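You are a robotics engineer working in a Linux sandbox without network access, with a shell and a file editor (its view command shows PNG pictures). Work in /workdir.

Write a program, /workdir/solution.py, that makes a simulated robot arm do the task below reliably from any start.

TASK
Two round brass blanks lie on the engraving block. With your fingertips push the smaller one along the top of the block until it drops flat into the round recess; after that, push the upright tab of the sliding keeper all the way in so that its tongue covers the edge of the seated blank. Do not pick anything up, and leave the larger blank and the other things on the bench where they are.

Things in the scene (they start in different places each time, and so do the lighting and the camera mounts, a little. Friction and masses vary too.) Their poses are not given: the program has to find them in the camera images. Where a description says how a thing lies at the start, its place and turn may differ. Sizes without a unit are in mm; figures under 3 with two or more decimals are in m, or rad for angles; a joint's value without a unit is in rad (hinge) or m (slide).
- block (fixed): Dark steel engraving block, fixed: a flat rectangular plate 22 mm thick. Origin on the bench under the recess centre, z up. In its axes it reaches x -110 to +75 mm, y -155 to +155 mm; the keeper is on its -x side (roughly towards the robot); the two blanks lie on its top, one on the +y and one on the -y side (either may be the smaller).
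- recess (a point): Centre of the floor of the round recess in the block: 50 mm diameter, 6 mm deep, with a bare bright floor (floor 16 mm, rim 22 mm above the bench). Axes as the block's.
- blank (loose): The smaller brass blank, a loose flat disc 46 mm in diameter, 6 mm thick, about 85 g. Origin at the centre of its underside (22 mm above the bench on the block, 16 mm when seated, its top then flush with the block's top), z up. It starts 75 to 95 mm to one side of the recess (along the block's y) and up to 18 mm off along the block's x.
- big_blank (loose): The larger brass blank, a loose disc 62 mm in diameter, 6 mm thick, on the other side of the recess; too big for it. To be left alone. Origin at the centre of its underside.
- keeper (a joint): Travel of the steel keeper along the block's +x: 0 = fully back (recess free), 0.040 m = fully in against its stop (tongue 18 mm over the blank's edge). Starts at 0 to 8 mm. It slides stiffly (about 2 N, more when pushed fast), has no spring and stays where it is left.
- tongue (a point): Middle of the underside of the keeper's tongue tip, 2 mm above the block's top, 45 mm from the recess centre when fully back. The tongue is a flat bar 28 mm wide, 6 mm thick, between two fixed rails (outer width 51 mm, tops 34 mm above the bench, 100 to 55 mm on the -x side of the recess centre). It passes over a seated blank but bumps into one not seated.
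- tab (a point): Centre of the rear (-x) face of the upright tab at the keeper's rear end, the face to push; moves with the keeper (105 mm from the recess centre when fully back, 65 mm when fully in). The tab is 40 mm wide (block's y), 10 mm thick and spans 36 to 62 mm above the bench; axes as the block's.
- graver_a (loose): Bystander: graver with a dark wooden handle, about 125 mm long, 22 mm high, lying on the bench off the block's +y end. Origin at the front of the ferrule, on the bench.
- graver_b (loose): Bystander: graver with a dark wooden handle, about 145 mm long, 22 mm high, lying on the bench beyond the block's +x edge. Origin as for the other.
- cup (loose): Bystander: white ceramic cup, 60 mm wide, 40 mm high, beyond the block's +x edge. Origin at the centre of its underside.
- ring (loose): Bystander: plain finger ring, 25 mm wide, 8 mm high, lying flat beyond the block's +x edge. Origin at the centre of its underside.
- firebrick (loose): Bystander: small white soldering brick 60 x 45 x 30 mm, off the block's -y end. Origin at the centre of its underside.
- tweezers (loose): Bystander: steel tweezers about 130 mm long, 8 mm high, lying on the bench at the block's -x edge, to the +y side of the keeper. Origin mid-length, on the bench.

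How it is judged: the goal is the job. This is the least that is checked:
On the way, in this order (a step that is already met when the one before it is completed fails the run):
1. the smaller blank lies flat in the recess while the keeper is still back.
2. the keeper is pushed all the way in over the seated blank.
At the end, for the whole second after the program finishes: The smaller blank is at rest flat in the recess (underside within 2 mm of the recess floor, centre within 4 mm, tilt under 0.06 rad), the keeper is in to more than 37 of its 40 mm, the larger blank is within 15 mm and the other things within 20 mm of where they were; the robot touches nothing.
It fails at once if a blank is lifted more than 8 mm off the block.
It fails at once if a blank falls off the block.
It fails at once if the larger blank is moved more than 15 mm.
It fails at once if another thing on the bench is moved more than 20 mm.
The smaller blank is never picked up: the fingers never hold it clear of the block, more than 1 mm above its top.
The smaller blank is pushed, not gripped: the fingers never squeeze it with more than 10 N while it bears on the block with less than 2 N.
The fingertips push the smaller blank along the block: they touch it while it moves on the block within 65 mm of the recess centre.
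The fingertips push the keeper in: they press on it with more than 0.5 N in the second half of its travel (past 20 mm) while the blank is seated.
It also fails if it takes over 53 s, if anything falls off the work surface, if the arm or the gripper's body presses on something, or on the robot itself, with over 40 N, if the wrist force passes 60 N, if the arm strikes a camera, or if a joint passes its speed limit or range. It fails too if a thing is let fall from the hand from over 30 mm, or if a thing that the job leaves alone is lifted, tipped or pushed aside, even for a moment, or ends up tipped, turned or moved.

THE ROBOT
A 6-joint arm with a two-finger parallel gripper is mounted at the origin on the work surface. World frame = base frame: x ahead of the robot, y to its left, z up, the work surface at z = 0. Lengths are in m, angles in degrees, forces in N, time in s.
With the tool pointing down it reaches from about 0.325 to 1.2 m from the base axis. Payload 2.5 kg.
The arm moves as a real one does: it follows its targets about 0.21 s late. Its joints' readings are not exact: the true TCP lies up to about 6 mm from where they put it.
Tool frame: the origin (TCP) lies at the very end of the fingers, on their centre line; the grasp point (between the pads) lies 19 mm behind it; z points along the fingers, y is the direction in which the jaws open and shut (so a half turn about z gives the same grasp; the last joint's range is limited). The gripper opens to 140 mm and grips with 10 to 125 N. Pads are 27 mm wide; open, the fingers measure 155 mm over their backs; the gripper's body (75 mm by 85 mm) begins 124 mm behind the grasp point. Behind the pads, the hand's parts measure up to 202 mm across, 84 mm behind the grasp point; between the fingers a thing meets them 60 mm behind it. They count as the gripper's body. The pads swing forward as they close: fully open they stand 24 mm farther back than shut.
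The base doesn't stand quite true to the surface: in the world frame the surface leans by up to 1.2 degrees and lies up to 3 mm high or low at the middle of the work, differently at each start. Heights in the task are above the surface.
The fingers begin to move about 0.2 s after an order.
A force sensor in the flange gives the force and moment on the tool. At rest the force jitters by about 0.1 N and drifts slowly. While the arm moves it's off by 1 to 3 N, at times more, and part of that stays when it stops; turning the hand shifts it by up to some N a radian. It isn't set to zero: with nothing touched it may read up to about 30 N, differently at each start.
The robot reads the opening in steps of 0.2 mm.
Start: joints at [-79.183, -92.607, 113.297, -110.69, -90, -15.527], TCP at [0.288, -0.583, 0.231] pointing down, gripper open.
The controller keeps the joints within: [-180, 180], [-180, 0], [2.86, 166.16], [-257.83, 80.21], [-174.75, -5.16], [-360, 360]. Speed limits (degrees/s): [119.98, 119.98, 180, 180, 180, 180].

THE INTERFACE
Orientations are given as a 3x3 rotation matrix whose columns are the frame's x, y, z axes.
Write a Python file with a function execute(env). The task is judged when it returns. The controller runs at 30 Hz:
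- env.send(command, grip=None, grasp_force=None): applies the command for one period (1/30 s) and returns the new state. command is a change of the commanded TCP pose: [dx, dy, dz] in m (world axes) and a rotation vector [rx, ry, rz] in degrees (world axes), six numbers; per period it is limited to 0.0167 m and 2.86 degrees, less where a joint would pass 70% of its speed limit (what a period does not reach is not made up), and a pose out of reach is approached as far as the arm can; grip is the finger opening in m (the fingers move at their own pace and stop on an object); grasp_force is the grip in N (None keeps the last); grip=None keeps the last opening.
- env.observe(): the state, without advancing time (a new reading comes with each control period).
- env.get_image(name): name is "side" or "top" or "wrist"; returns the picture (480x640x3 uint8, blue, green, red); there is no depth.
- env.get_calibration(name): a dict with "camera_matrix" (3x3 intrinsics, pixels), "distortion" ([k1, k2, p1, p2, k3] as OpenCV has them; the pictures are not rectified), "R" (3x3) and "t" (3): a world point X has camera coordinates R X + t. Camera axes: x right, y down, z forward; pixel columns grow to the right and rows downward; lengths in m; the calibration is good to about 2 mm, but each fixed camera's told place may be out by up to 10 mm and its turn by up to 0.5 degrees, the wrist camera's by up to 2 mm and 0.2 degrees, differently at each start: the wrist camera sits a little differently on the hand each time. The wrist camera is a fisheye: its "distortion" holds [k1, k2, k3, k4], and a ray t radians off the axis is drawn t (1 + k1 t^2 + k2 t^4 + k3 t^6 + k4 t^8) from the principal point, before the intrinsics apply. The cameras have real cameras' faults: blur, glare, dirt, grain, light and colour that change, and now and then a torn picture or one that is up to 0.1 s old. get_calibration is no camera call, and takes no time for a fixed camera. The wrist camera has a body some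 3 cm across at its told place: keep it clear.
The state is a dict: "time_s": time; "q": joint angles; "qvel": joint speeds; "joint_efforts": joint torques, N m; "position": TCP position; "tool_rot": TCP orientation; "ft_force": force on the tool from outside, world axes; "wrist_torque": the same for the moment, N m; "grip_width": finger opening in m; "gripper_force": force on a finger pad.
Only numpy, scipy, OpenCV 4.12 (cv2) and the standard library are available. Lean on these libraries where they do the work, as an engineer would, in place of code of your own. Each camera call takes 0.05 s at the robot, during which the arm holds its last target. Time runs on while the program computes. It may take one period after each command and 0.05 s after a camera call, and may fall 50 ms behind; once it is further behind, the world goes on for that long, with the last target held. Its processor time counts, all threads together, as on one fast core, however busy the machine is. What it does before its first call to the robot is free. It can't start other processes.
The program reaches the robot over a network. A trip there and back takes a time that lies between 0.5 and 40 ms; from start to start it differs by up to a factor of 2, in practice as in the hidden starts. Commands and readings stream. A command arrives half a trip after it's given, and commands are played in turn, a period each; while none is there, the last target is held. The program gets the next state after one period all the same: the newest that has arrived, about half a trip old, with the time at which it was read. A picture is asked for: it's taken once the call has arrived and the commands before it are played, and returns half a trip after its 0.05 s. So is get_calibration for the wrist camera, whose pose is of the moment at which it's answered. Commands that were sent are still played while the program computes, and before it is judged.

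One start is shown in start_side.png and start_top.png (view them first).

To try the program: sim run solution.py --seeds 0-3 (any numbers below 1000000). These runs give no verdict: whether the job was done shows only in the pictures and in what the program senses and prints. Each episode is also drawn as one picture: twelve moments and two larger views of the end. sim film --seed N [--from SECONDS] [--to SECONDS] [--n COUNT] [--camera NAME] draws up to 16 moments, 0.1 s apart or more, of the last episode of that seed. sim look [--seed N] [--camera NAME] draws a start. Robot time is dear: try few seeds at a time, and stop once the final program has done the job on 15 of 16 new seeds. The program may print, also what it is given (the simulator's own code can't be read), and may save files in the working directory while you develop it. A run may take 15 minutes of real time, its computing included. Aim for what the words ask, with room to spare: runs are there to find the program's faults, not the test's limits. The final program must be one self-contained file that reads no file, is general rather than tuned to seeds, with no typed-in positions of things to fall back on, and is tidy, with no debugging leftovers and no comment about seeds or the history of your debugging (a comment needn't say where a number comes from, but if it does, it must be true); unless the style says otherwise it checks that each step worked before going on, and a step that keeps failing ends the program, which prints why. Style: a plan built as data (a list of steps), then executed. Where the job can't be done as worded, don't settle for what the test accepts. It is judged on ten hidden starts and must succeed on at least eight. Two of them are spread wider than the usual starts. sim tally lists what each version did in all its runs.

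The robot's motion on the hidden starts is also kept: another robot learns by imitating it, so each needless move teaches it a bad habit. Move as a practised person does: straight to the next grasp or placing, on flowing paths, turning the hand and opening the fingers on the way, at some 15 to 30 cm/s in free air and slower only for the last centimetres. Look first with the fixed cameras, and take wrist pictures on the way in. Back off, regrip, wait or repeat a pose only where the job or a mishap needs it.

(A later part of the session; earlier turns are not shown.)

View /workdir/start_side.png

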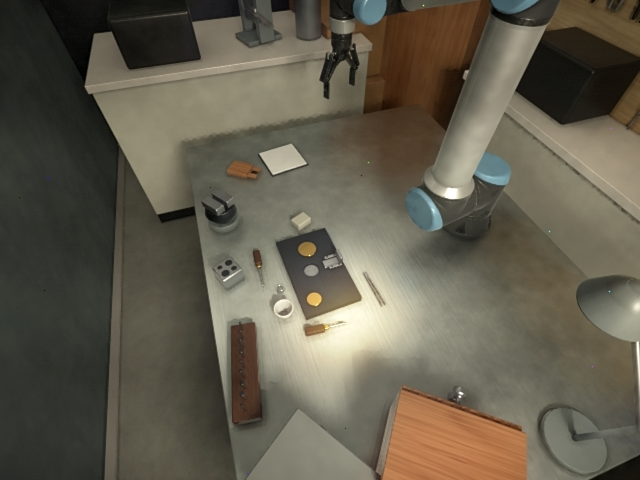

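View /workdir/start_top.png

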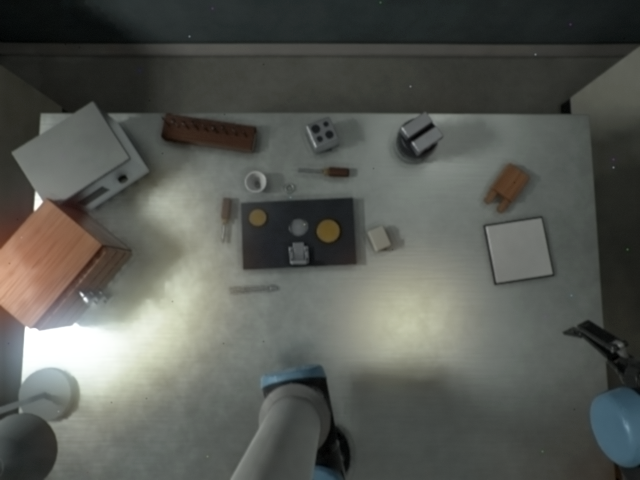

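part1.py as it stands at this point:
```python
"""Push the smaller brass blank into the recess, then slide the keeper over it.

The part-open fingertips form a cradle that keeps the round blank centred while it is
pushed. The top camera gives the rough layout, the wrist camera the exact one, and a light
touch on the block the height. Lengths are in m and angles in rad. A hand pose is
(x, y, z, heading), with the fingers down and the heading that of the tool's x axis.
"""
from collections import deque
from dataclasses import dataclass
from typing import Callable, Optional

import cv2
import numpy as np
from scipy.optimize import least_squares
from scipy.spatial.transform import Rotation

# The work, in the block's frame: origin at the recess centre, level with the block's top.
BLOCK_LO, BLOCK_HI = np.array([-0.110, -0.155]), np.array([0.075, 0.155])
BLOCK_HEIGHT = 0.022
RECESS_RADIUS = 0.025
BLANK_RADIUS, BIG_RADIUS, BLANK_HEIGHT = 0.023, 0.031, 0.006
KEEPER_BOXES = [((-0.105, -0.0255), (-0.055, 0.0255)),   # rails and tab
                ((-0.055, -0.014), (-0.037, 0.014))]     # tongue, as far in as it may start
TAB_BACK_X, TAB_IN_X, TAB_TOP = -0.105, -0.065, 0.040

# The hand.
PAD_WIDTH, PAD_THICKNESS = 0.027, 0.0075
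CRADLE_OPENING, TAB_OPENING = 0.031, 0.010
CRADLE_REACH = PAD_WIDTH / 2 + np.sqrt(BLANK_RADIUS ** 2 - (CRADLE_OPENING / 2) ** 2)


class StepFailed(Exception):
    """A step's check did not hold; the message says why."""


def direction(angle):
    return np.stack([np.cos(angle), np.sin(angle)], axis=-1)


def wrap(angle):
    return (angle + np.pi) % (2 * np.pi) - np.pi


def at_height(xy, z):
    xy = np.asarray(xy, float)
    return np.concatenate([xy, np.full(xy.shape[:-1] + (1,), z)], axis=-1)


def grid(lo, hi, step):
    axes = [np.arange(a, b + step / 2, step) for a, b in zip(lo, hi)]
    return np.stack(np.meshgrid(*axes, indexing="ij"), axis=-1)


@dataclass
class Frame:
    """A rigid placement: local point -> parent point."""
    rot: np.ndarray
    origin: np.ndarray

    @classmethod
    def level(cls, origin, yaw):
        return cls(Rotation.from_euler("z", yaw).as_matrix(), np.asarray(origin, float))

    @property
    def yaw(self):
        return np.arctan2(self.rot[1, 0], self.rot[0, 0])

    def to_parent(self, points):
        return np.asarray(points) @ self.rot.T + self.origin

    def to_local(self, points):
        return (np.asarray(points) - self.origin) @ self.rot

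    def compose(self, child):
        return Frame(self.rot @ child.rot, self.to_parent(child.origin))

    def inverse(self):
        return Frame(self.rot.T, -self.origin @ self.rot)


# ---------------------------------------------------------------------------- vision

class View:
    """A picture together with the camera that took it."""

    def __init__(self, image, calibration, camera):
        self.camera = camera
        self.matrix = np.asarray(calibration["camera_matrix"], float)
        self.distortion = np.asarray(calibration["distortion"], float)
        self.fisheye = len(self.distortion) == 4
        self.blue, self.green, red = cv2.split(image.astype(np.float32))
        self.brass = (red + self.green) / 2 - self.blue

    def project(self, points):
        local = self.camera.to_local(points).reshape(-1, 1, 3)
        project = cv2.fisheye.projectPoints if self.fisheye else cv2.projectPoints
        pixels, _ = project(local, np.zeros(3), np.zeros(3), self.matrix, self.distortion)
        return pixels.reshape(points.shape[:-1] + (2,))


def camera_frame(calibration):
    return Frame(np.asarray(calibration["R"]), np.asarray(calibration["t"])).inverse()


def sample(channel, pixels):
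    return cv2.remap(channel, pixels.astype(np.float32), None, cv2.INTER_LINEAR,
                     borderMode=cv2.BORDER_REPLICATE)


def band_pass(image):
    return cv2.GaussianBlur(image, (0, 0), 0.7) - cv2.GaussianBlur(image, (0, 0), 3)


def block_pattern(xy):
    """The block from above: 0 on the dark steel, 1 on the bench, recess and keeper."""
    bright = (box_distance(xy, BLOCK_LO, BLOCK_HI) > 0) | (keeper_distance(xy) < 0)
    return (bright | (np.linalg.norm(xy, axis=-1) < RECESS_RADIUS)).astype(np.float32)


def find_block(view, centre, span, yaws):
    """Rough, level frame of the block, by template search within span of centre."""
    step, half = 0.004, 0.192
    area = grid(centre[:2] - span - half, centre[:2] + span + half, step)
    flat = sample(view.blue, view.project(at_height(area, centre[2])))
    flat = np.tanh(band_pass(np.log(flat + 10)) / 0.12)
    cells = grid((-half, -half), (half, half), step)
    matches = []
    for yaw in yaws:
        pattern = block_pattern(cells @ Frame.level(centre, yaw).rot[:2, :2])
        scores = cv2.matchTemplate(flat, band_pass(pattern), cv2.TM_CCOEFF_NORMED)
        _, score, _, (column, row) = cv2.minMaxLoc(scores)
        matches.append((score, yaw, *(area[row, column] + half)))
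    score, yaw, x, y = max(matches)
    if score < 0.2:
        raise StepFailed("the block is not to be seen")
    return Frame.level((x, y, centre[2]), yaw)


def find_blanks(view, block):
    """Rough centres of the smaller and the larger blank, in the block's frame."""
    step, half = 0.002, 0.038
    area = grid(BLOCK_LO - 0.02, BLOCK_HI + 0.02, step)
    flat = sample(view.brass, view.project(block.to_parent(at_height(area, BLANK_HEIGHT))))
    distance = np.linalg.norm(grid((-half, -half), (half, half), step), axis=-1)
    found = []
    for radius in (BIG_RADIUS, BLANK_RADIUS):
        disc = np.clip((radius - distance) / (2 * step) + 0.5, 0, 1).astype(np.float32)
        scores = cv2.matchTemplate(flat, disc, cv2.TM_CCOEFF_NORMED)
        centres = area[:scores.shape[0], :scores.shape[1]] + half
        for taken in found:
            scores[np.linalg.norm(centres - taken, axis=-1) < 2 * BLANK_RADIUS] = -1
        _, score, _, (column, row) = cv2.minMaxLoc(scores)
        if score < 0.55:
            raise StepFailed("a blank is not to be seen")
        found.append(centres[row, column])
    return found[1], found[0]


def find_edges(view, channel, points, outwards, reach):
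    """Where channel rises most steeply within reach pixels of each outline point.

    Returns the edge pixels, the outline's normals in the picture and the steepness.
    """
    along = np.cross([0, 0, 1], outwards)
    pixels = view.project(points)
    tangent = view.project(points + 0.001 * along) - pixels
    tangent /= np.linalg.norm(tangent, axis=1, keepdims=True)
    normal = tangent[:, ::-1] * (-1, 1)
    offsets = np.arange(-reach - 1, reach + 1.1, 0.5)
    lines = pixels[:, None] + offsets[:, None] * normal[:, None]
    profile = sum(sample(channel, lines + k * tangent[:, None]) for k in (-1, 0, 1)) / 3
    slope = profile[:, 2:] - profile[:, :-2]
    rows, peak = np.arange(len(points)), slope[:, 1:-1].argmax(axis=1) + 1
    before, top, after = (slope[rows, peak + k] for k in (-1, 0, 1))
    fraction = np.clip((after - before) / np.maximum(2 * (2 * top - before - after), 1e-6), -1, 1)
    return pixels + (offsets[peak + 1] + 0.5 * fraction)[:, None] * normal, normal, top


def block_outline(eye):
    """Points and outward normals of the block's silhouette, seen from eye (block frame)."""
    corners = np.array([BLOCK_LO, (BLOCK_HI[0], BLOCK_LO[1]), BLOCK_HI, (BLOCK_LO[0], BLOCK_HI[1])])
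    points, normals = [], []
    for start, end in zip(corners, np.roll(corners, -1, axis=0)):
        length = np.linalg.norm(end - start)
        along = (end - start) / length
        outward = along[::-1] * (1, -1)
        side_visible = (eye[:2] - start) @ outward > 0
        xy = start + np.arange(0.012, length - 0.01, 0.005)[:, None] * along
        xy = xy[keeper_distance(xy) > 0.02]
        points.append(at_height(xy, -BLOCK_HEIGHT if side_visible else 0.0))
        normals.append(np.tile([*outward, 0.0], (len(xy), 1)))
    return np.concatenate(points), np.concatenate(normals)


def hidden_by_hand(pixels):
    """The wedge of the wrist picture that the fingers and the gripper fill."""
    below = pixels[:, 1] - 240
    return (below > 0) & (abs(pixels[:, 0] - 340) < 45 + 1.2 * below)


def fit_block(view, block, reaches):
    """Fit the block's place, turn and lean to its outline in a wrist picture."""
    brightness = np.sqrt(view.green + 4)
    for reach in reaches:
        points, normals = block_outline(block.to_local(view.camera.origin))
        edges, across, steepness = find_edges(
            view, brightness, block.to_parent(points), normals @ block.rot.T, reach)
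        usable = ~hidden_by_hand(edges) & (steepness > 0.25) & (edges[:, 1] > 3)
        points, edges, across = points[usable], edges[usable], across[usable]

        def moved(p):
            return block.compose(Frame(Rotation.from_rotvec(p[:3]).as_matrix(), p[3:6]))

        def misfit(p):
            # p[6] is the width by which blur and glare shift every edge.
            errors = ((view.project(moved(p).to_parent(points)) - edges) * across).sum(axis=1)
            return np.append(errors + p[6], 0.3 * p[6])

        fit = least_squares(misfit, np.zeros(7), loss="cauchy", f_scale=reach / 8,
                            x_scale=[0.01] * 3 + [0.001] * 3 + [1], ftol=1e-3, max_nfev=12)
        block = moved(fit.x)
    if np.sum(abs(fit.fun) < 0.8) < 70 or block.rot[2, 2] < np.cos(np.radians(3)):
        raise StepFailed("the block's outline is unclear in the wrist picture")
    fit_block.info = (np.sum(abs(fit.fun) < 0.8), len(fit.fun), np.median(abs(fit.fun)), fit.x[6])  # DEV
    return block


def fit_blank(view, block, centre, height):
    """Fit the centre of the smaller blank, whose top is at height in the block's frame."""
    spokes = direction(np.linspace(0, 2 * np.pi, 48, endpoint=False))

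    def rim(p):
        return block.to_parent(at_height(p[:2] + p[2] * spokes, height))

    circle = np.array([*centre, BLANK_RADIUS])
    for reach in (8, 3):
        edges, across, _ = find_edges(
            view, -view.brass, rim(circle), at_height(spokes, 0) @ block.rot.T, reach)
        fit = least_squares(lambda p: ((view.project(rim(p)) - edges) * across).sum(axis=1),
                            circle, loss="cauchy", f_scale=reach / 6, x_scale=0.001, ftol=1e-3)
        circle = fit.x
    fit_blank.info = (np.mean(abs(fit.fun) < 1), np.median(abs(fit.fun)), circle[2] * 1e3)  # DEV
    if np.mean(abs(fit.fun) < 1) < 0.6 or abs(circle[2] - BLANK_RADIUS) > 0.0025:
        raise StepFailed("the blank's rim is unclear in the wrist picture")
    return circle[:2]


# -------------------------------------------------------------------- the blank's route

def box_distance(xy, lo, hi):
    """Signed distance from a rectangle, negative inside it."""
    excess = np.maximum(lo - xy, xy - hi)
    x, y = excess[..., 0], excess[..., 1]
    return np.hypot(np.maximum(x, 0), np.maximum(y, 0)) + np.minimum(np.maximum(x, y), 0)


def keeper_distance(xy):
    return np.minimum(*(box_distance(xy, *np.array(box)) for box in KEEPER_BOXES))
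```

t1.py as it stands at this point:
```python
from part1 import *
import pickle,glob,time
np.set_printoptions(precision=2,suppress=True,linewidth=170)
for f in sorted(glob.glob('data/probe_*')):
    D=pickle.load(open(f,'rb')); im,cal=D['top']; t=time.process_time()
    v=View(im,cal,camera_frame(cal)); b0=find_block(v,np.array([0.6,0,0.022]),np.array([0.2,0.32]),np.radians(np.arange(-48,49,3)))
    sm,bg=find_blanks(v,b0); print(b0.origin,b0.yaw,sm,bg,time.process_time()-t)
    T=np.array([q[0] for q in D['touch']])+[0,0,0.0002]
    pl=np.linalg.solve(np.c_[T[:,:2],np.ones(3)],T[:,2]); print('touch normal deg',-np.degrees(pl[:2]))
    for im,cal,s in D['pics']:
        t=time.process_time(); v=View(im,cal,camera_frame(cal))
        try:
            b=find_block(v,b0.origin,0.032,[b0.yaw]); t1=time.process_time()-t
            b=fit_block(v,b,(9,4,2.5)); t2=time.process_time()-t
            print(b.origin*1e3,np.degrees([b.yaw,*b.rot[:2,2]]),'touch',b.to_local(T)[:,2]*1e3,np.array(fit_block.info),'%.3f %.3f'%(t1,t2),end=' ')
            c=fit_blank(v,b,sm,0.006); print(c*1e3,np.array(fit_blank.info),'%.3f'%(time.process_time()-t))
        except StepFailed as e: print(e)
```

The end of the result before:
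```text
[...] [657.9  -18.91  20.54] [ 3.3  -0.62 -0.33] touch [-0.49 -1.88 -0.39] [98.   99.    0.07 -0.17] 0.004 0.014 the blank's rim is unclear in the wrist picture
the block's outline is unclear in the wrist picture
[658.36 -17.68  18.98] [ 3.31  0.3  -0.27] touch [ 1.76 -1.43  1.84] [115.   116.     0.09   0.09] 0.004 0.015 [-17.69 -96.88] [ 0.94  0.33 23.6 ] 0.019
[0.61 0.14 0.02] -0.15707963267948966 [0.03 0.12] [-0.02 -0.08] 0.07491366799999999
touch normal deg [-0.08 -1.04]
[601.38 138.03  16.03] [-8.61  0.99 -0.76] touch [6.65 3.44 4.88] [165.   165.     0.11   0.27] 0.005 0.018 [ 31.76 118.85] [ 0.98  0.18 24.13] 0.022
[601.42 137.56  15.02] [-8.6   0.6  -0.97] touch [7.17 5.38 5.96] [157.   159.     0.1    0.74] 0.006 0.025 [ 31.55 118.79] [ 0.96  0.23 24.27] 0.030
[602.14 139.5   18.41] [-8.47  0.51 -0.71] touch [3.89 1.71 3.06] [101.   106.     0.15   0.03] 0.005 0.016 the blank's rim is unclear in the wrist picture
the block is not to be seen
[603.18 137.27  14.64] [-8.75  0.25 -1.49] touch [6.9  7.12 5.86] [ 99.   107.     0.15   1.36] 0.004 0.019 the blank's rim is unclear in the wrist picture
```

```bash
cd /workdir; cat > t2.py <<'E'
import pickle,glob,time,sys
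src=open('part1.py').read()
for pw,w in [(0.5,30),(1,30),(1.5,30),(2.2,30),(1,0.3),(2.2,0.3)]:
  exec(src.replace("np.sqrt(view.green + 4)",f"100*((view.green+1)/100)**{pw}").replace("0.3 * p[6]",f"{w} * p[6]").replace("steepness > 0.25","steepness > 1").replace("< 70","< 40"))
  np.set_printoptions(precision=2,suppress=True,linewidth=170)
  print('==',pw,w)
  for f in sorted(glob.glob('data/probe_*')):
    D=pickle.load(open(f,'rb')); im,cal=D['top']
    v=View(im,cal,camera_frame(cal)); b0=find_block(v,np.array([0.6,0,0.022]),np.array([0.2,0.32]),np.radians(np.arange(-48,49,3)))
    T=np.array([q[0] for q in D['touch']])+[0,0,0.0002]
    pl=np.linalg.solve(np.c_[T[:,:2],np.ones(3)],T[:,2]); print('touch normal deg',-np.degrees(pl[:2]))
    for i in (0,1,2,4):
        im,cal,s=D['pics'][i]; v=View(im,cal,camera_frame(cal))
        try:
            b=find_block(v,b0.origin,0.032,[b0.yaw])
            b=fit_block(v,b,(9,4,2.5))
            print(b.origin*1e3,np.degrees([b.yaw,*b.rot[:2,2]]),'touch',b.to_local(T)[:,2]*1e3,np.array(fit_block.info))
        except StepFailed as e: print(e)
E
OMP_NUM_THREADS=1 python t2.py; python -c "
import pickle,glob,numpy as np
np.set_printoptions(linewidth=200)
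for f in sorted(glob.glob('data/probe_*')):
  D=pickle.load(open(f,'rb')); im=D['pics'][1][0]
  for r in (100,200): print(im[r,245:290,1]); print(im[r,365:430,1])"
```

```text
== 0.5 30
touch normal deg [-1.22 -0.29]
[658.14 -18.75  19.45] [ 3.25 -0.93 -0.43] touch [ 0.43 -0.53  0.64] [138.  142.    0.1  -0. ]
[658.4  -18.5   18.77] [ 3.15 -1.01 -0.35] touch [0.99 0.4  1.08] [121.   124.     0.08   0.  ]
[657.79 -18.83  19.89] [ 3.28 -0.63 -0.37] touch [ 0.18 -1.29  0.34] [98.   99.    0.05 -0.  ]
[658.55 -17.63  18.82] [ 3.3   0.64 -0.27] touch [ 2.18 -1.73  2.29] [117.   118.     0.08   0.  ]
touch normal deg [-0.08 -1.04]
[601.58 138.09  17.08] [-8.64  1.04 -0.86] touch [5.58 2.46 3.62] [164.  165.    0.1   0. ]
[602.01 137.83  17.32] [-8.62  0.84 -1.06] touch [5.03 2.86 3.26] [156.  159.    0.1   0. ]
[602.1  139.44  18.4 ] [-8.47  0.41 -0.77] touch [3.78 1.98 3.1 ] [101.   106.     0.17  -0.  ]
[602.52 138.1   19.13] [-8.78  0.15 -1.49] touch [2.35 2.83 1.5 ] [ 97.   107.     0.16   0.  ]
== 1 30
touch normal deg [-1.22 -0.29]
[658.08 -19.45  20.69] [ 3.3  -0.82 -0.45] touch [-0.7  -1.97 -0.45] [139.   141.     0.07   0.  ]
[658.36 -19.62  19.85] [ 3.18 -0.93 -0.41] touch [ 0.02 -0.91  0.2 ] [122.   126.     0.09   0.  ]
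[657.99 -19.41  20.73] [ 3.32 -0.34 -0.52] touch [-0.31 -2.76  0.08] [97.   98.    0.05 -0.  ]
[658.74 -17.8   19.35] [ 3.33  0.92 -0.2 ] touch [ 1.82 -2.53  1.84] [118.   121.     0.09   0.  ]
touch normal deg [-0.08 -1.04]
[602.88 137.84  19.37] [-8.68  1.58 -1.17] touch [ 3.53 -0.17  0.27] [162.  165.    0.1   0. ]
[603.06 137.5   18.88] [-8.71  1.23 -1.31] touch [3.62 1.07 0.89] [157.   158.     0.09   0.  ]
the block's outline is unclear in the wrist picture
the block's outline is unclear in the wrist picture
== 1.5 30
touch normal deg [-1.22 -0.29]
[658.13 -19.97  21.79] [ 3.35 -0.72 -0.4 ] touch [-1.77 -3.11 -1.59] [139.   140.     0.08   0.  ]
[658.38 -20.7   20.88] [ 3.24 -0.83 -0.47] touch [-0.9  -2.17 -0.63] [121.   127.     0.07   0.  ]
[658.28 -19.49  21.05] [ 3.33  0.05 -0.6 ] touch [-0.25 -3.74  0.27] [97.   98.    0.05 -0.  ]
[658.98 -18.64  20.04] [ 3.39  1.19 -0.28] touch [ 1.41 -3.74  1.57] [115.   120.     0.09  -0.  ]
touch normal deg [-0.08 -1.04]
[603.16 139.68  23.7 ] [-8.7   0.1  -0.67] touch [-1.72 -3.03 -1.73] [151.   164.     0.12  -0.  ]
[603.39 139.02  21.11] [-8.7   0.75 -0.92] touch [ 1.25 -1.03 -0.22] [143.  155.    0.1  -0. ]
the block's outline is unclear in the wrist picture
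[596.42 145.67  32.85] [-8.62  0.22 -1.05] touch [-10.87 -11.57 -11.44] [ 82.   102.     0.11  -0.  ]
== 2.2 30
touch normal deg [-1.22 -0.29]
[658.38 -21.11  23.61] [ 3.44 -0.54 -0.22] touch [-3.59 -4.88 -3.64] [135.   139.     0.12   0.  ]
[658.54 -20.89  22.38] [ 3.36 -0.86 -0.11] touch [-2.7  -3.03 -2.92] [120.   128.     0.18   0.  ]
[660.43 -17.52  20.5 ] [3.71 2.57 0.11] touch [ 1.65 -5.47  1.36] [90.   99.    0.19 -0.  ]
[659.86 -17.79  20.56] [3.71 2.06 0.22] touch [ 1.12 -4.6   0.63] [106.   120.     0.12   0.  ]
touch normal deg [-0.08 -1.04]
[603.37 139.42  26.06] [-8.64  0.31 -1.36] touch [-4.32 -4.55 -5.36] [159.  163.    0.1  -0. ]
[603.47 139.26  23.49] [-8.7   0.09 -0.85] touch [-1.64 -2.5  -1.8 ] [153.   155.     0.11  -0.  ]
the block's outline is unclear in the wrist picture
[595.96 145.87  33.87] [-8.55  0.01 -1.09] touch [-12.11 -12.22 -12.34] [ 85.   104.     0.13  -0.  ]
== 1 0.3
touch normal deg [-1.22 -0.29]
[658.11 -19.17  19.7 ] [ 3.31 -0.82 -0.43] touch [ 0.27 -0.94  0.5 ] [140.   141.     0.1    0.19]
[658.52 -15.83  10.26] [ 3.19 -0.92 -0.14] touch [9.41 9.15 9.22] [123.   127.     0.1    2.37]
[658.07 -19.47  21.42] [ 3.3  -0.37 -0.5 ] touch [-1.03 -3.38 -0.68] [97.   98.    0.06 -0.21]
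[658.29 -17.35  17.25] [ 3.35  0.83 -0.21] touch [ 3.86 -0.3   3.89] [119.   121.     0.1    0.69]
touch normal deg [-0.08 -1.04]
[602.05 137.53  16.69] [-8.69  1.08 -1.09] touch [5.84 3.17 3.6 ] [163.   165.     0.09   0.63]
[601.75 136.97  14.89] [-8.74  0.6  -1.26] touch [7.1  5.98 5.61] [158.   158.     0.09   1.2 ]
the block's outline is unclear in the wrist picture
the block's outline is unclear in the wrist picture
== 2.2 0.3
touch normal deg [-1.22 -0.29]
[658.44 -19.66  19.11] [ 3.43 -0.55 -0.19] touch [ 0.88 -0.3   0.79] [135.   139.     0.14   0.85]
[658.66 -18.36  14.49] [ 3.32 -0.77 -0.01] touch [5.19 4.92 4.83] [118.   129.     0.14   1.95]
[660.77 -17.57  21.52] [3.78 2.64 0.22] touch [ 0.57 -6.41  0.14] [91.   98.    0.16 -0.25]
[659.58 -17.24  18.87] [3.74 2.03 0.3 ] touch [ 2.72 -2.74  2.13] [111.   120.     0.13   0.54]
touch normal deg [-0.08 -1.04]
[603.85 139.64  27.72] [-8.65  0.56 -1.39] touch [-5.79 -6.54 -7.34] [160.   163.     0.11  -0.42]
[603.99 139.45  25.07] [-8.7   0.36 -0.91] touch [-3.03 -4.39 -3.74] [152.   155.     0.09  -0.51]
the block's outline is unclear in the wrist picture
[595.97 146.2   35.04] [-8.62  0.04 -0.99] touch [-13.2  -13.61 -13.38] [ 80.   102.     0.14  -0.46]
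[51 53 56 54 57 61 65 65 65 62 62 65 68 70 70 69 68 68 68 70 70 69 69 70 70 68 69 73 74 77 78 79 83 83 85 85 85 85 85 86 87 88 91 91 90]
[ 48  47  47  47  45  45  44  43  41  41  37  37  37  36  37  37  37  37  35  36  61 103 125 143 150 156 158 160 163 159 147 136 122 111 120 142 138 112  75  61  65  73  69  60  51  51  58  77  92
 113 107 100  94  96 102 104 105 104 104 102 102 100 100 102 103]
[183 180 179 179 181 180 177 168 151 116  81  56  52  62  61  61  61  61  61  60  58  58  58  61  62  64  65  65  65  64  65  64  65  62  62  64  62  64  62  62  61  61  64  60  58]
[ 35  36  36  37  37  36  37  37  36  37  37  39  37  39  37  37  37  37  37  37  37  37  37  37  39  37  37  36  37  36  37  39  37  37  37  36  34  31  49  85 109 129 137 139 143 146 146 146 147
 149 151 151 154 156 155 154 154 153 151 153 153 151 150 150 147]
[150 151 150 147 149 150 149 150 145 145 147 149 146 142 141 138 136 132 132 132 130 130 121 113 103  88  54  32  14  18  18  19  19  19  18  17  18  14  18  15  19  14  15  17  15]
[ 15  32  43  45  45  47  45  48  48  52  52  51  48  47  49  48  48  45  48  51  49  49  44  45  45  39  40  37  32  31  28  27  24  26  19  14  11  15  22  27  31  34  40  44  44  44  52  51  53
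  47  47  48  48  51  53  52  57  66  85  92  96  99  99 102 103]
[220 223 223 223 223 224 219 205 190 155 111  73  41  28  30  34  35  35  41  47  44  45  48  51  54  60  62  66  71  78  87 100 117 129 137 139 141 145 142 137 132 128 128 130 130]
[ 2  2  0  0  0  0  0  0  0  0  0  0  0  0  0  4  2  7 11  9 13 13 14 15 14 14 17 18 17 18 19 18 19 19 18 18 18 20 22 19 18 19 20 20 18 23 22 20 19 20 20 20 19 22 20 17 20 18 19 19 17 18 23 18 17]
```

```bash
cd /workdir; python - <<'E'
s=open('part1.py').read()
s=s.replace("np.sqrt(view.green + 4)","(view.green + 4) ** 0.6").replace("steepness > 0.25","steepness > 0.4")
s=s.replace("""            # p[6] is the width by which blur and glare shift every edge.
            errors = ((view.project(moved(p).to_parent(points)) - edges) * across).sum(axis=1)
            return np.append(errors + p[6], 0.3 * p[6])
""","""            frame = moved(p)
            errors = ((view.project(frame.to_parent(points)) - edges) * across).sum(axis=1)
            return np.append(errors, np.tile(LEAN_WEIGHT * frame.rot[:2, 2], 16))
""").replace("np.zeros(7)","np.zeros(6)").replace(" + [0.001] * 3 + [1]"," + [0.001] * 3").replace(", fit.x[6])",")").replace("p[3:6]","p[3:]")
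s=s.replace("    if np.sum(abs(fit.fun) < 0.8) < 70 or","    if np.sum(abs(fit.fun[:len(points)]) < 0.8) < 60 or")
s=s.replace("\n\nclass StepFailed","""
RATE = 30
TURN_RATE = np.radians(80)
LEAN_WEIGHT = 10
LANDING_GAP = 0.006
PUSH_HEIGHT = 0.0022
OVERRUN = 0.001
SEATED_WITHIN = 0.0035
TAB_PUSH_HEIGHT = 0.026
PICTURE_AGE = 0.05
MAX_ATTEMPTS = 3


class StepFailed""",1)
open('part1.py','w').write(s)
E
cat > part2.py <<'E'

def bezier(start, control, end, count):
    t = np.linspace(0, 1, count)[:, None]
    return (1 - t) ** 2 * start + 2 * t * (1 - t) * control + t ** 2 * end


def arc_lengths(points):
    return np.append(0, np.cumsum(np.linalg.norm(np.diff(points, axis=0), axis=1)))


class Route:
    """An arc for the blank's centre from start to the recess, in the block's frame."""

    def __init__(self, start, bend):
        control = start / 2 + bend * start[::-1] * (-1, 1)
        self.bend = bend
        self.points = bezier(start, control, np.zeros(2), 25)
        self.travel = arc_lengths(self.points)
        self.length = self.travel[-1]
        dx, dy = np.gradient(self.points, axis=0, edge_order=2).T
        self.headings = np.unwrap(np.arctan2(dy, dx))

    def hand(self, travel):
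        """Place and heading of the hand that cradles the blank after this much travel."""
        heading = np.interp(travel, self.travel, self.headings)
        centre = np.array([np.interp(travel, self.travel, axis) for axis in self.points.T])
        beyond = travel - np.clip(travel, 0, self.length)
        return centre + (beyond - CRADLE_REACH) * direction(heading), heading

    def clearances(self, big):
        """Room left by the blank and the pads to the keeper and the larger blank."""
        def room(xy):
            return np.minimum(keeper_distance(xy), np.linalg.norm(xy - big, axis=-1) - BIG_RADIUS)

        ahead, left = direction(self.headings), direction(self.headings + np.pi / 2)
        side = CRADLE_OPENING / 2 + PAD_THICKNESS
        pads = [self.points + (a - CRADLE_REACH) * ahead + b * left
                for a in (PAD_WIDTH / 2, 0, -PAD_WIDTH / 2 - LANDING_GAP) for b in (-side, side)]
        return np.minimum(room(self.points) - BLANK_RADIUS, room(np.array(pads)).min(axis=0))


def plan_route(blank, big):
    """The straightest route that keeps a good margin to the keeper and the larger blank."""
    def cost(route):
        return abs(route.bend) + 1000 * np.maximum(0.008 - route.clearances(big), 0).mean()

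    route = min((Route(blank, bend) for bend in np.linspace(-0.7, 0.7, 29)), key=cost)
    if route.clearances(big).min() < 0.001:
        raise StepFailed("there is no room to push the blank to the recess")
    return route


# ---------------------------------------------------------------------------- motion

def tool_frame(state):
    return Frame(np.asarray(state["tool_rot"]), np.asarray(state["position"]))


class Arm:
    """Streams hand poses, averaged over the last few periods so that corners are rounded."""
    SMOOTHING = 8

    def __init__(self, env):
        self.env = env
        self.state = env.observe()
        tool = tool_frame(self.state)
        self.sent = np.append(tool.origin, tool.yaw)
        self.recent = deque([self.sent] * self.SMOOTHING, self.SMOOTHING)
        self.forces = deque([self.state["ft_force"]], 10)
        self.opening = None
        self.wrist_lens = env.get_calibration("wrist")
        self.mount = tool.inverse().compose(camera_frame(self.wrist_lens))

    @property
    def goal(self):
        return self.recent[-1]

    @property
    def position(self):
        return np.asarray(self.state["position"])

    @property
    def resting_force(self):
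        """The force reading of a moment ago, against which a new contact stands out."""
        return np.median(self.forces, axis=0)

    def force_since(self, rest):
        return self.state["ft_force"] - rest

    def nearest_turn(self, pose):
        return np.append(pose[:3], self.goal[3] + wrap(pose[3] - self.goal[3]))

    def tick(self, pose):
        self.recent.append(self.nearest_turn(pose))
        target = np.mean(self.recent, axis=0)
        *shift, turn = target - self.sent
        self.state = self.env.send([*shift, 0, 0, np.degrees(turn)], grip=self.opening)
        self.sent = target
        self.forces.append(self.state["ft_force"])

    def follow(self, poses, speeds, until=lambda: False):
        """Run through poses without stopping at the last. True if until() cut it short."""
        path = np.vstack([self.goal, poses])
        path[:, 3] = np.unwrap(path[:, 3])
        legs = np.diff(path, axis=0)
        durations = np.maximum(np.linalg.norm(legs[:, :3], axis=1) / speeds, abs(legs[:, 3]) / TURN_RATE)
        times = np.append(0, np.cumsum(durations))
        for t in np.linspace(0, times[-1], int(np.ceil(times[-1] * RATE)) + 1)[1:]:
            self.tick(np.array([np.interp(t, times, axis) for axis in path.T]))
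            if until():
                return True
        return False

    def arrive(self, tolerance, until=lambda: False):
        """Let the lagging arm come within tolerance of its goal. True if until() cut it short."""
        for _ in range(RATE):
            if np.linalg.norm(self.position - self.goal[:3]) < tolerance:
                break
            self.tick(self.goal)
            if until():
                return True
        return False

    def recoil(self, offset):
        """Drop the motion under way and aim at offset from where the hand now is."""
        pose = np.append(self.position + offset, self.sent[3])
        self.recent.extend([pose] * self.SMOOTHING)
        self.tick(pose)

    def wrist_view(self):
        """A wrist picture, and the tool's frame at the moment it was taken."""
        before = self.env.observe()
        image = self.env.get_image("wrist")
        self.state = self.env.observe()
        share = 1 - PICTURE_AGE / max(self.state["time_s"] - before["time_s"], PICTURE_AGE)
        first, last = tool_frame(before), tool_frame(self.state)
        turn = Rotation.from_matrix(last.rot @ first.rot.T) ** share
        tool = Frame(turn.as_matrix() @ first.rot, first.origin + share * (last.origin - first.origin))
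        return View(image, self.wrist_lens, tool.compose(self.mount)), tool


# ----------------------------------------------------------------------------- the job

class Job:
    """What is known of the scene, and the actions of which the plan is made."""

    def __init__(self, env):
        self.env = env
        self.arm = Arm(env)
        self.block = self.blank = self.big = self.route = None

    def pose(self, xy, heading, height):
        """A hand pose given in the block's frame, in the world."""
        return np.append(self.block.to_parent(at_height(xy, height)), self.block.yaw + heading)

    def landing(self, height):
        return self.pose(*self.route.hand(-LANDING_GAP), height)

    def look(self, measure):
        """Apply measure to a wrist picture; a spoilt picture is taken again."""
        for _ in range(2):
            try:
                return measure(*self.arm.wrist_view())
            except StepFailed as failure:
                print("DEV spoilt", failure)  # DEV
                self.arm.tick(self.arm.goal)
        return measure(*self.arm.wrist_view())

    def acquire(self, view, _tool):
        rough = find_block(view, self.block.origin, 0.036, [self.block.yaw])
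        block = fit_block(view, rough, (9, 4, 2.5))
        blank, self.big = find_blanks(view, block)
        return block, fit_blank(view, block, blank, BLANK_HEIGHT)

    def track(self, view, _tool):
        block = fit_block(view, self.block, (9, 4, 2.5))
        return block, fit_blank(view, block, self.blank, BLANK_HEIGHT)

    def adopt(self, block, blank):
        self.block, self.blank = block, blank
        self.route = Route(blank, self.route.bend)
        print("DEV %.2f" % self.arm.state["time_s"], (block.origin * 1e3).round(1), np.degrees([block.yaw, *block.rot[:2, 2]]).round(2), (blank * 1e3).round(1), np.round(fit_block.info, 2), np.round(fit_blank.info, 2))  # DEV

    def survey(self):
        """Find the block and the blanks with the top camera and plan the blank's route."""
        calibration = self.env.get_calibration("top")
        view = View(self.env.get_image("top"), calibration, camera_frame(calibration))
        under_camera = view.camera.origin - view.camera.rot[:, 2] * (
            (view.camera.origin[2] - BLOCK_HEIGHT) / view.camera.rot[2, 2])
        self.block = find_block(view, under_camera, np.array([0.24, 0.36]), np.radians(np.arange(-60, 61, 3)))
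        self.blank, self.big = find_blanks(view, self.block)
        self.route = plan_route(self.blank, self.big)
        print("DEV survey", self.block.origin, np.degrees(self.block.yaw), self.blank, self.big, self.route.bend)  # DEV

    def fly_in(self, height, speed):
        """Sweep to above the landing place, turning the hand and forming the cradle."""
        arm = self.arm
        arm.opening = CRADLE_OPENING
        start, end = arm.goal, arm.nearest_turn(self.landing(height))
        points = bezier(start[:3], end[:3] + (0, 0, 0.08), end[:3], 60)
        travel = arc_lengths(points)
        headings = np.interp(travel, (0, 0.93 * travel[-1]), (start[3], end[3]))
        speeds = np.interp(travel[-1] - travel, (0, 0.07), (0.07, speed))
        arm.follow(np.column_stack([points, headings]), speeds)

    def descend(self, stages):
        """Come down behind the blank, correcting from a wrist picture before each stage."""
        top = -np.inf
        for measure, (height, speed) in zip([self.acquire] + [self.track] * len(stages), stages):
            self.adopt(*self.look(measure))
            # A late picture makes the block seem lower, so the last two heights are compared.
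            previous, top = top, self.landing(0)[2]
            self.arm.follow([self.landing(height + max(previous - top, 0))], speed)

    def touch_down(self, speed, force):
        """Feel for the block's top, and lift the fingertips just clear of it."""
        arm = self.arm
        if not arm.follow([self.landing(-0.009)], speed, lambda: arm.force_since(arm.resting_force)[2] > force):
            raise StepFailed("the fingertips did not meet the block")
        touch = arm.position
        arm.recoil((0, 0, 2 * PUSH_HEIGHT))
        arm.recoil((0, 0, PUSH_HEIGHT))
        self.adopt(*self.look(self.track))
        level = self.block.to_local(touch)[2]
        print("DEV touch", touch, level)  # DEV
        self.tip_level = level

    def check_cradle(self, view, tool):
        """Measure how far the cradled blank seems to lie from its place between the pads."""
        block = fit_block(view, self.block, (9, 4, 2.5))
        expected = block.to_local(tool.to_parent((CRADLE_REACH, 0, 0)))[:2]
        return block, fit_blank(view, block, expected, BLANK_HEIGHT) - expected

    def trim_aim(self):
        """Correct the aim for the wrist camera's misplacement, which the cradled blank shows."""
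        block, error = self.look(self.check_cradle)
        if np.linalg.norm(error) > 0.005:
            raise StepFailed("the blank is not in the cradle")
        ahead = np.append(direction(self.arm.sent[3]), 0)
        shift = block.origin - self.block.origin
        print("DEV trim", (tool_frame(self.arm.state).rot.T @ block.rot @ np.append(error, 0) * 1e3).round(2), (tool_frame(self.arm.state).rot.T @ shift * 1e3).round(2), np.degrees(block.rot[:2, 2]).round(2), np.round(fit_block.info, 2), np.round(fit_blank.info, 2))  # DEV
        # A late picture errs only along the direction of travel.
        shift -= ahead * (shift @ ahead - np.clip(shift @ ahead, -0.002, 0.002))
        shift = self.block.rot.T @ shift
        self.block.origin = self.block.to_parent(at_height(shift[:2] - error, 0))

    def push_blank(self, speed, final_speed, force_limit):
        """Push the blank along its route, aiming afresh as it nears the recess."""
        arm, route = self.arm, self.route
        rest = arm.resting_force
        travel, end = -LANDING_GAP, route.length + OVERRUN
        trim_at = min(0.054, route.length - 0.009)
        trimmed = trim_at < 0.015

        def jammed():
            return np.linalg.norm(arm.force_since(arm.resting_force)) > force_limit

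        while travel < end:
            travel = min(travel + np.interp(end - travel, (0.006, 0.03), (final_speed, speed)) / RATE, end)
            arm.tick(self.pose(*route.hand(travel), self.tip_level + PUSH_HEIGHT))
            if jammed():
                break
            cradle = self.block.to_local(tool_frame(arm.state).to_parent((CRADLE_REACH, 0, 0)))
            if not trimmed and np.linalg.norm(cradle[:2]) < trim_at:
                self.trim_aim()
                trimmed = True
        if jammed() or arm.arrive(0.001, jammed):
            arm.recoil(np.append(-0.002 * direction(arm.sent[3]), 0.002))
            raise StepFailed("the push met resistance")

    def locate_seated(self, view, _tool):
        block = fit_block(view, self.block, (4, 2.5))
        return fit_blank(view, block, np.zeros(2), 0.0)

    def confirm_seated(self):
        """Check that the blank lies within the recess."""
        self.blank = self.look(self.locate_seated)
        print("DEV seated %.2f" % self.arm.state["time_s"], (self.blank * 1e3).round(2), "along/across", (np.array([direction(self.route.headings[-1]), direction(self.route.headings[-1] + np.pi / 2)]) @ self.blank * 1e3).round(2), np.round(fit_block.info, 2), np.round(fit_blank.info, 2))  # DEV
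        if np.linalg.norm(self.blank) > SEATED_WITHIN:
            raise StepFailed("the blank has not dropped into the recess")

    def tab_pose(self, face_x, height):
        """The pose in which the pads' edges stand at face_x on the keeper's centre line."""
        turn = abs(wrap(self.block.yaw - self.arm.goal[3]))
        return self.pose((face_x - PAD_WIDTH / 2, 0), 0 if turn < 0.75 * np.pi else np.pi, height)

    def go_behind_tab(self, speed):
        """Arch over the keeper to behind its tab, turning the hand and closing the fingers."""
        arm = self.arm
        arm.follow([arm.goal + (0, 0, 0.012, 0)], 0.1)
        arm.opening = TAB_OPENING
        start = arm.goal
        end = arm.nearest_turn(self.tab_pose(TAB_BACK_X - 0.014, self.tip_level + TAB_PUSH_HEIGHT))
        apex = (start[:3] + end[:3]) / 2
        apex[2] = end[2] - TAB_PUSH_HEIGHT + TAB_TOP + 0.025
        points = np.vstack([bezier(start[:3], np.append(start[:2], apex[2]), apex, 12),
                            bezier(apex, np.append(end[:2], apex[2]), end[:3], 12)[1:]])
        travel = arc_lengths(points)
        headings = np.interp(travel, (0, 0.9 * travel[-1]), (start[3], end[3]))
        speeds = np.interp(travel[-1] - travel, (0, 0.03), (0.08, speed))
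        arm.follow(np.column_stack([points, headings]), speeds)

    def push_keeper(self, speed, final_speed, force):
        """Push the tab until the keeper stops, and check that this is at its end stop."""
        arm = self.arm
        height = self.tip_level + TAB_PUSH_HEIGHT
        inward = self.block.rot[:, 0]
        arm.follow([self.tab_pose(TAB_BACK_X - 0.002, height)], speed)
        rest = arm.resting_force
        stopped = arm.follow([self.tab_pose(TAB_IN_X - 0.004, height), self.tab_pose(TAB_IN_X + 0.008, height)],
                             np.array([speed, final_speed]), lambda: -arm.force_since(rest) @ inward > force)
        short = TAB_IN_X - (self.block.to_local(arm.position)[0] + PAD_WIDTH / 2)
        print("DEV keeper %.2f" % arm.state["time_s"], stopped, round(short * 1e3, 2))  # DEV
        arm.recoil(-0.003 * inward)
        if not stopped:
            raise StepFailed("the keeper's stop was not felt")
        if short > 0.0025:
            raise StepFailed(f"the keeper stuck {1000 * short:.0f} mm short of its stop")

    def withdraw(self, back, up, speed):
        """Take the hand back and up, clear of the work."""
        arm = self.arm
        away = np.append(-back * self.block.rot[:, 0], 0)
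        arm.follow([arm.goal + away + (0, 0, 0.2 * up, 0), arm.goal + 1.5 * away + (0, 0, up, 0)], speed)
        arm.arrive(0.002)


def execute(env):
    job = Job(env)
    try:
        job.survey()
        job.fly_in(0.045, 0.28)
        job.descend(((0.024, 0.07), (0.012, 0.04), (0.006, 0.025)))
        job.touch_down(0.006, 3)
        job.push_blank(0.07, 0.02, 6)
        job.confirm_seated()
        job.go_behind_tab(0.18)
        job.push_keeper(0.06, 0.007, 8)
        job.withdraw(0.008, 0.05, 0.15)
    except StepFailed as e:
        print("FAILED", e)
    return job
E
cat > devwrap.py <<'E'

import pickle as _pk, time as _tm
_execute = execute
class _Env:
    def __init__(s, env): s.e=env; s.log=[]; s.pics=[]; s.cmd=np.zeros(6)
    def send(s,c,grip=None,grasp_force=None):
        st=s.e.send(c,grip=grip,grasp_force=grasp_force); s.cmd=s.cmd+c; s.log.append((s.cmd,st)); return st
    def observe(s): return s.e.observe()
    def get_calibration(s,n): return s.e.get_calibration(n)
    def get_image(s,n):
        a=s.e.observe(); im=s.e.get_image(n); s.pics.append((n,im,a,s.e.observe())); return im
def execute(env):
    e=_Env(env); jobs=[]
    init=Job.__init__
    def spy(self,env): init(self,env); jobs.append(self)
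    Job.__init__=spy
    D=dict(s0=env.observe(),wcal=env.get_calibration('wrist'),tcal=env.get_calibration('top'))
    try: _execute(e)
    finally: Job.__init__=init
    j=jobs[0]; D['n']=len(e.log); print('T_END %.2f'%env.observe()['time_s'])
    e.get_image('wrist'); D['touch']=[]
    if TOUCHES:
        a=j.arm; sg=1 if j.big[1]<0 else -1
        for q in ([0.04,sg*0.115],[-0.07,sg*0.115],[-0.075,-sg*0.115]):
            h=a.goal[3]-j.block.yaw
            a.follow([np.r_[a.goal[:2],0.1,a.goal[3]],j.pose(q,h,0.07),j.pose(q,h,j.tip_level+0.006)],np.array([.2,.3,.12])); a.arrive(0.002)
            a.follow([j.pose(q,h,-0.012)],0.006,lambda:a.force_since(a.resting_force)[2]>3); D['touch'].append(a.position); a.recoil((0,0,0.004)); a.arrive(0.001)
        T=np.array(D['touch']); pl=np.linalg.solve(np.c_[T[:,:2],np.ones(3)],T[:,2]); print('true lean',-np.degrees(pl[:2]).round(2))
    D.update(log=e.log,pics=e.pics,block=(j.block.rot,j.block.origin))
    name='data/r_%d_%d.pkl'%(_tm.time()%1e6,abs(j.block.origin[1]*1e6)); _pk.dump(D,open(name,'wb')); print(name)
E
(cat part1.py part2.py devwrap.py; echo "TOUCHES=True") > dev.py; sim run dev.py --seeds 0-3
```

```text
seed 0: ran (24.05 s, 0.14 s of it while the program computed)
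  peaks (forces smoothed over 0.04 s; joint_speed as a share of its limit): {'wrist_N': 34.79, 'joint_speed': 0.45}
  printed:
    DEV survey [ 0.58032932 -0.0783367   0.022     ] -21.0 [-0.074 -0.115] [0.008 0.093] 0.15000000000000002
    DEV 2.33 [568.5 -72.9  21.9] [-19.18  -0.18  -0.8 ] [ -74.  -114.9] [1.71e+02 1.91e+02 1.40e-01] [ 1.    0.29 23.87]
    DEV 2.78 [568.4 -73.2  21.8] [-19.28  -0.23  -0.76] [ -73.9 -114.9] [1.64e+02 1.81e+02 1.30e-01] [ 1.    0.33 23.72]
    DEV 3.17 [567.7 -72.9  18.5] [-19.19   0.18  -0.9 ] [ -73.9 -115. ] [1.66e+02 1.81e+02 1.50e-01] [ 0.96  0.3  23.71]
    DEV 4.92 [568.8 -73.5  22.2] [-19.37   0.08  -0.97] [ -74. -115.] [1.59e+02 1.77e+02 1.20e-01] [ 0.94  0.28 23.75]
    DEV touch [ 0.42613388 -0.17053011  0.02012351] -0.00068689198079517
    DEV trim [-1.54 -0.62  0.  ] [-0.6  -0.28 -1.27] [-0.31  0.54] [1.30e+02 1.35e+02 1.10e-01] [ 0.92  0.37 23.49]
    DEV seated 7.99 [1.51 2.14] along/across [ 2.48 -0.86] [1.24e+02 1.25e+02 1.00e-01] [ 0.88  0.31 23.64]
    DEV keeper 11.09 True -0.15
    T_END 11.99
    true lean [-0.13 -0.63]
    data/r_224617_73098.pkl
seed 1: ran (20.51 s, 0.12 s of it while the program computed)
  peaks (forces smoothed over 0.04 s; joint_speed as a share of its limit): {'wrist_N': 19.96, 'joint_speed': 0.25}
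  printed:
    DEV survey [0.62763244 0.19728239 0.022     ] 18.0 [-0.006 -0.069] [-0.002  0.081] 0.0
    DEV 3.40 [634.1 182.7  18.8] [18.7   2.07 -0.28] [ -8.2 -65. ] [146.   156.     0.28] [ 0.75  0.65 22.23]
    DEV 3.91 [632.8 181.1  20.5] [17.93  0.69 -0.21] [ -8. -66.] [1.36e+02 1.48e+02 1.20e-01] [ 1.    0.28 23.48]
    DEV 4.25 [633.  181.5  20.3] [17.98  0.8  -0.22] [ -8.2 -66.4] [1.37e+02 1.51e+02 1.50e-01] [ 1.    0.26 23.41]
    DEV 6.29 [633.  181.9  20.5] [1.789e+01 8.400e-01 1.000e-02] [ -8.3 -67. ] [1.40e+02 1.51e+02 1.50e-01] [ 0.98  0.22 23.44]
    DEV touch [0.65280175 0.07994436 0.01821415] -0.0020010630384920225
    DEV trim [-1.03 -2.46 -0.04] [-0.18  0.03 -0.06] [ 1.13 -0.21] [133.   143.     0.18] [ 0.83  0.31 23.17]
    DEV seated 8.34 [1.83 3.69] along/across [ 3.89 -1.37] [1.08e+02 1.20e+02 1.00e-01] [ 0.98  0.3  23.08]
    FAILED the blank has not dropped into the recess
    T_END 8.34
    true lean [0.84 0.02]
    data/r_224614_183245.pkl
seed 2: ran (23.83 s, 0.11 s of it while the program computed)
  peaks (forces smoothed over 0.04 s; joint_speed as a share of its limit): {'wrist_N': 32.75, 'joint_speed': 0.45}
  printed:
    DEV survey [0.6036931  0.00339617 0.022     ] -15.000000000000002 [-0.022 -0.087] [0.004 0.089] 0.0
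    DEV 2.62 [587.3   7.7  15.6] [-15.91  -1.68  -0.05] [-17.4 -86.9] [1.59e+02 1.62e+02 1.10e-01] [ 1.    0.22 23.62]
    DEV 3.16 [585.3   1.7  18. ] [-16.46  -1.78  -0.43] [-17.1 -85.3] [1.45e+02 1.48e+02 8.00e-02] [ 0.98  0.28 23.63]
    DEV 3.54 [587.4   2.9  18.8] [-16.73  -0.83  -0.4 ] [-17.6 -87.5] [1.40e+02 1.46e+02 7.00e-02] [ 0.98  0.34 23.63]
    DEV 5.22 [586.9   2.6  19.3] [-16.72  -1.3   -0.45] [-17.3 -86.8] [1.41e+02 1.44e+02 8.00e-02] [ 0.98  0.25 23.61]
    DEV touch [ 0.52819077 -0.10795585  0.01731005] 0.0002626964771955749
    DEV trim [-1.61 -0.26  0.04] [-1.92 -0.38 -0.63] [-1.45 -0.73] [1.32e+02 1.36e+02 1.30e-01] [ 0.92  0.36 23.54]
    DEV seated 7.58 [1.03 1.91] along/across [ 2.08 -0.63] [1.24e+02 1.24e+02 9.00e-02] [ 0.92  0.31 23.55]
    DEV keeper 11.08 True -2.09
    T_END 11.98
    true lean [-0.34 -0.81]
    data/r_224614_2395.pkl
seed 3: ran (23.97 s, 0.12 s of it while the program computed)
  peaks (forces smoothed over 0.04 s; joint_speed as a share of its limit): {'wrist_N': 22.93, 'joint_speed': 0.42}
  printed:
    DEV survey [ 0.66475041 -0.02691412  0.022     ] 3.0000000000000004 [-0.018 -0.095] [-0.016  0.085] 0.0
    DEV 2.68 [659.8  -9.2  11. ] [ 5.49 -0.15 -0.48] [-17.2 -93.5] [1.70e+02 1.88e+02 8.00e-02] [ 1.    0.32 23.96]
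    DEV 3.33 [658.  -16.7  15.3] [ 3.54 -0.32 -0.3 ] [-17.3 -94.8] [1.55e+02 1.61e+02 6.00e-02] [ 0.98  0.33 23.9 ]
    DEV 3.73 [658.5 -19.1  20. ] [ 3.14 -0.6  -0.32] [-17.  -95.1] [1.48e+02 1.53e+02 8.00e-02] [ 0.94  0.35 23.79]
    DEV 5.51 [658.4 -19.   20.4] [ 3.15 -0.79 -0.47] [-17.  -95.1] [1.47e+02 1.49e+02 8.00e-02] [ 1.    0.24 23.87]
    DEV touch [ 0.64239982 -0.15117978  0.01820692] -0.0009237093080814516
    DEV trim [-0.83 -0.69  0.01] [ 0.07 -0.02  0.45] [-0.55 -0.53] [1.42e+02 1.42e+02 9.00e-02] [ 0.96  0.31 23.76]
    DEV seated 7.97 [0.38 2.01] along/across [ 2.05 -0.02] [1.23e+02 1.23e+02 6.00e-02] [ 1.    0.22 23.87]
    DEV keeper 11.07 True 0.24
    T_END 11.97
    true lean [-1.28 -0.34]
    data/r_224614_18177.pkl
seed 0 drawn, picture: /workdir/pics/film_7_0.png
seed 1 drawn, picture: /workdir/pics/film_7_1.png
seed 2 drawn, picture: /workdir/pics/film_7_2.png
seed 3 drawn, picture: /workdir/pics/film_7_3.png
4 run
```

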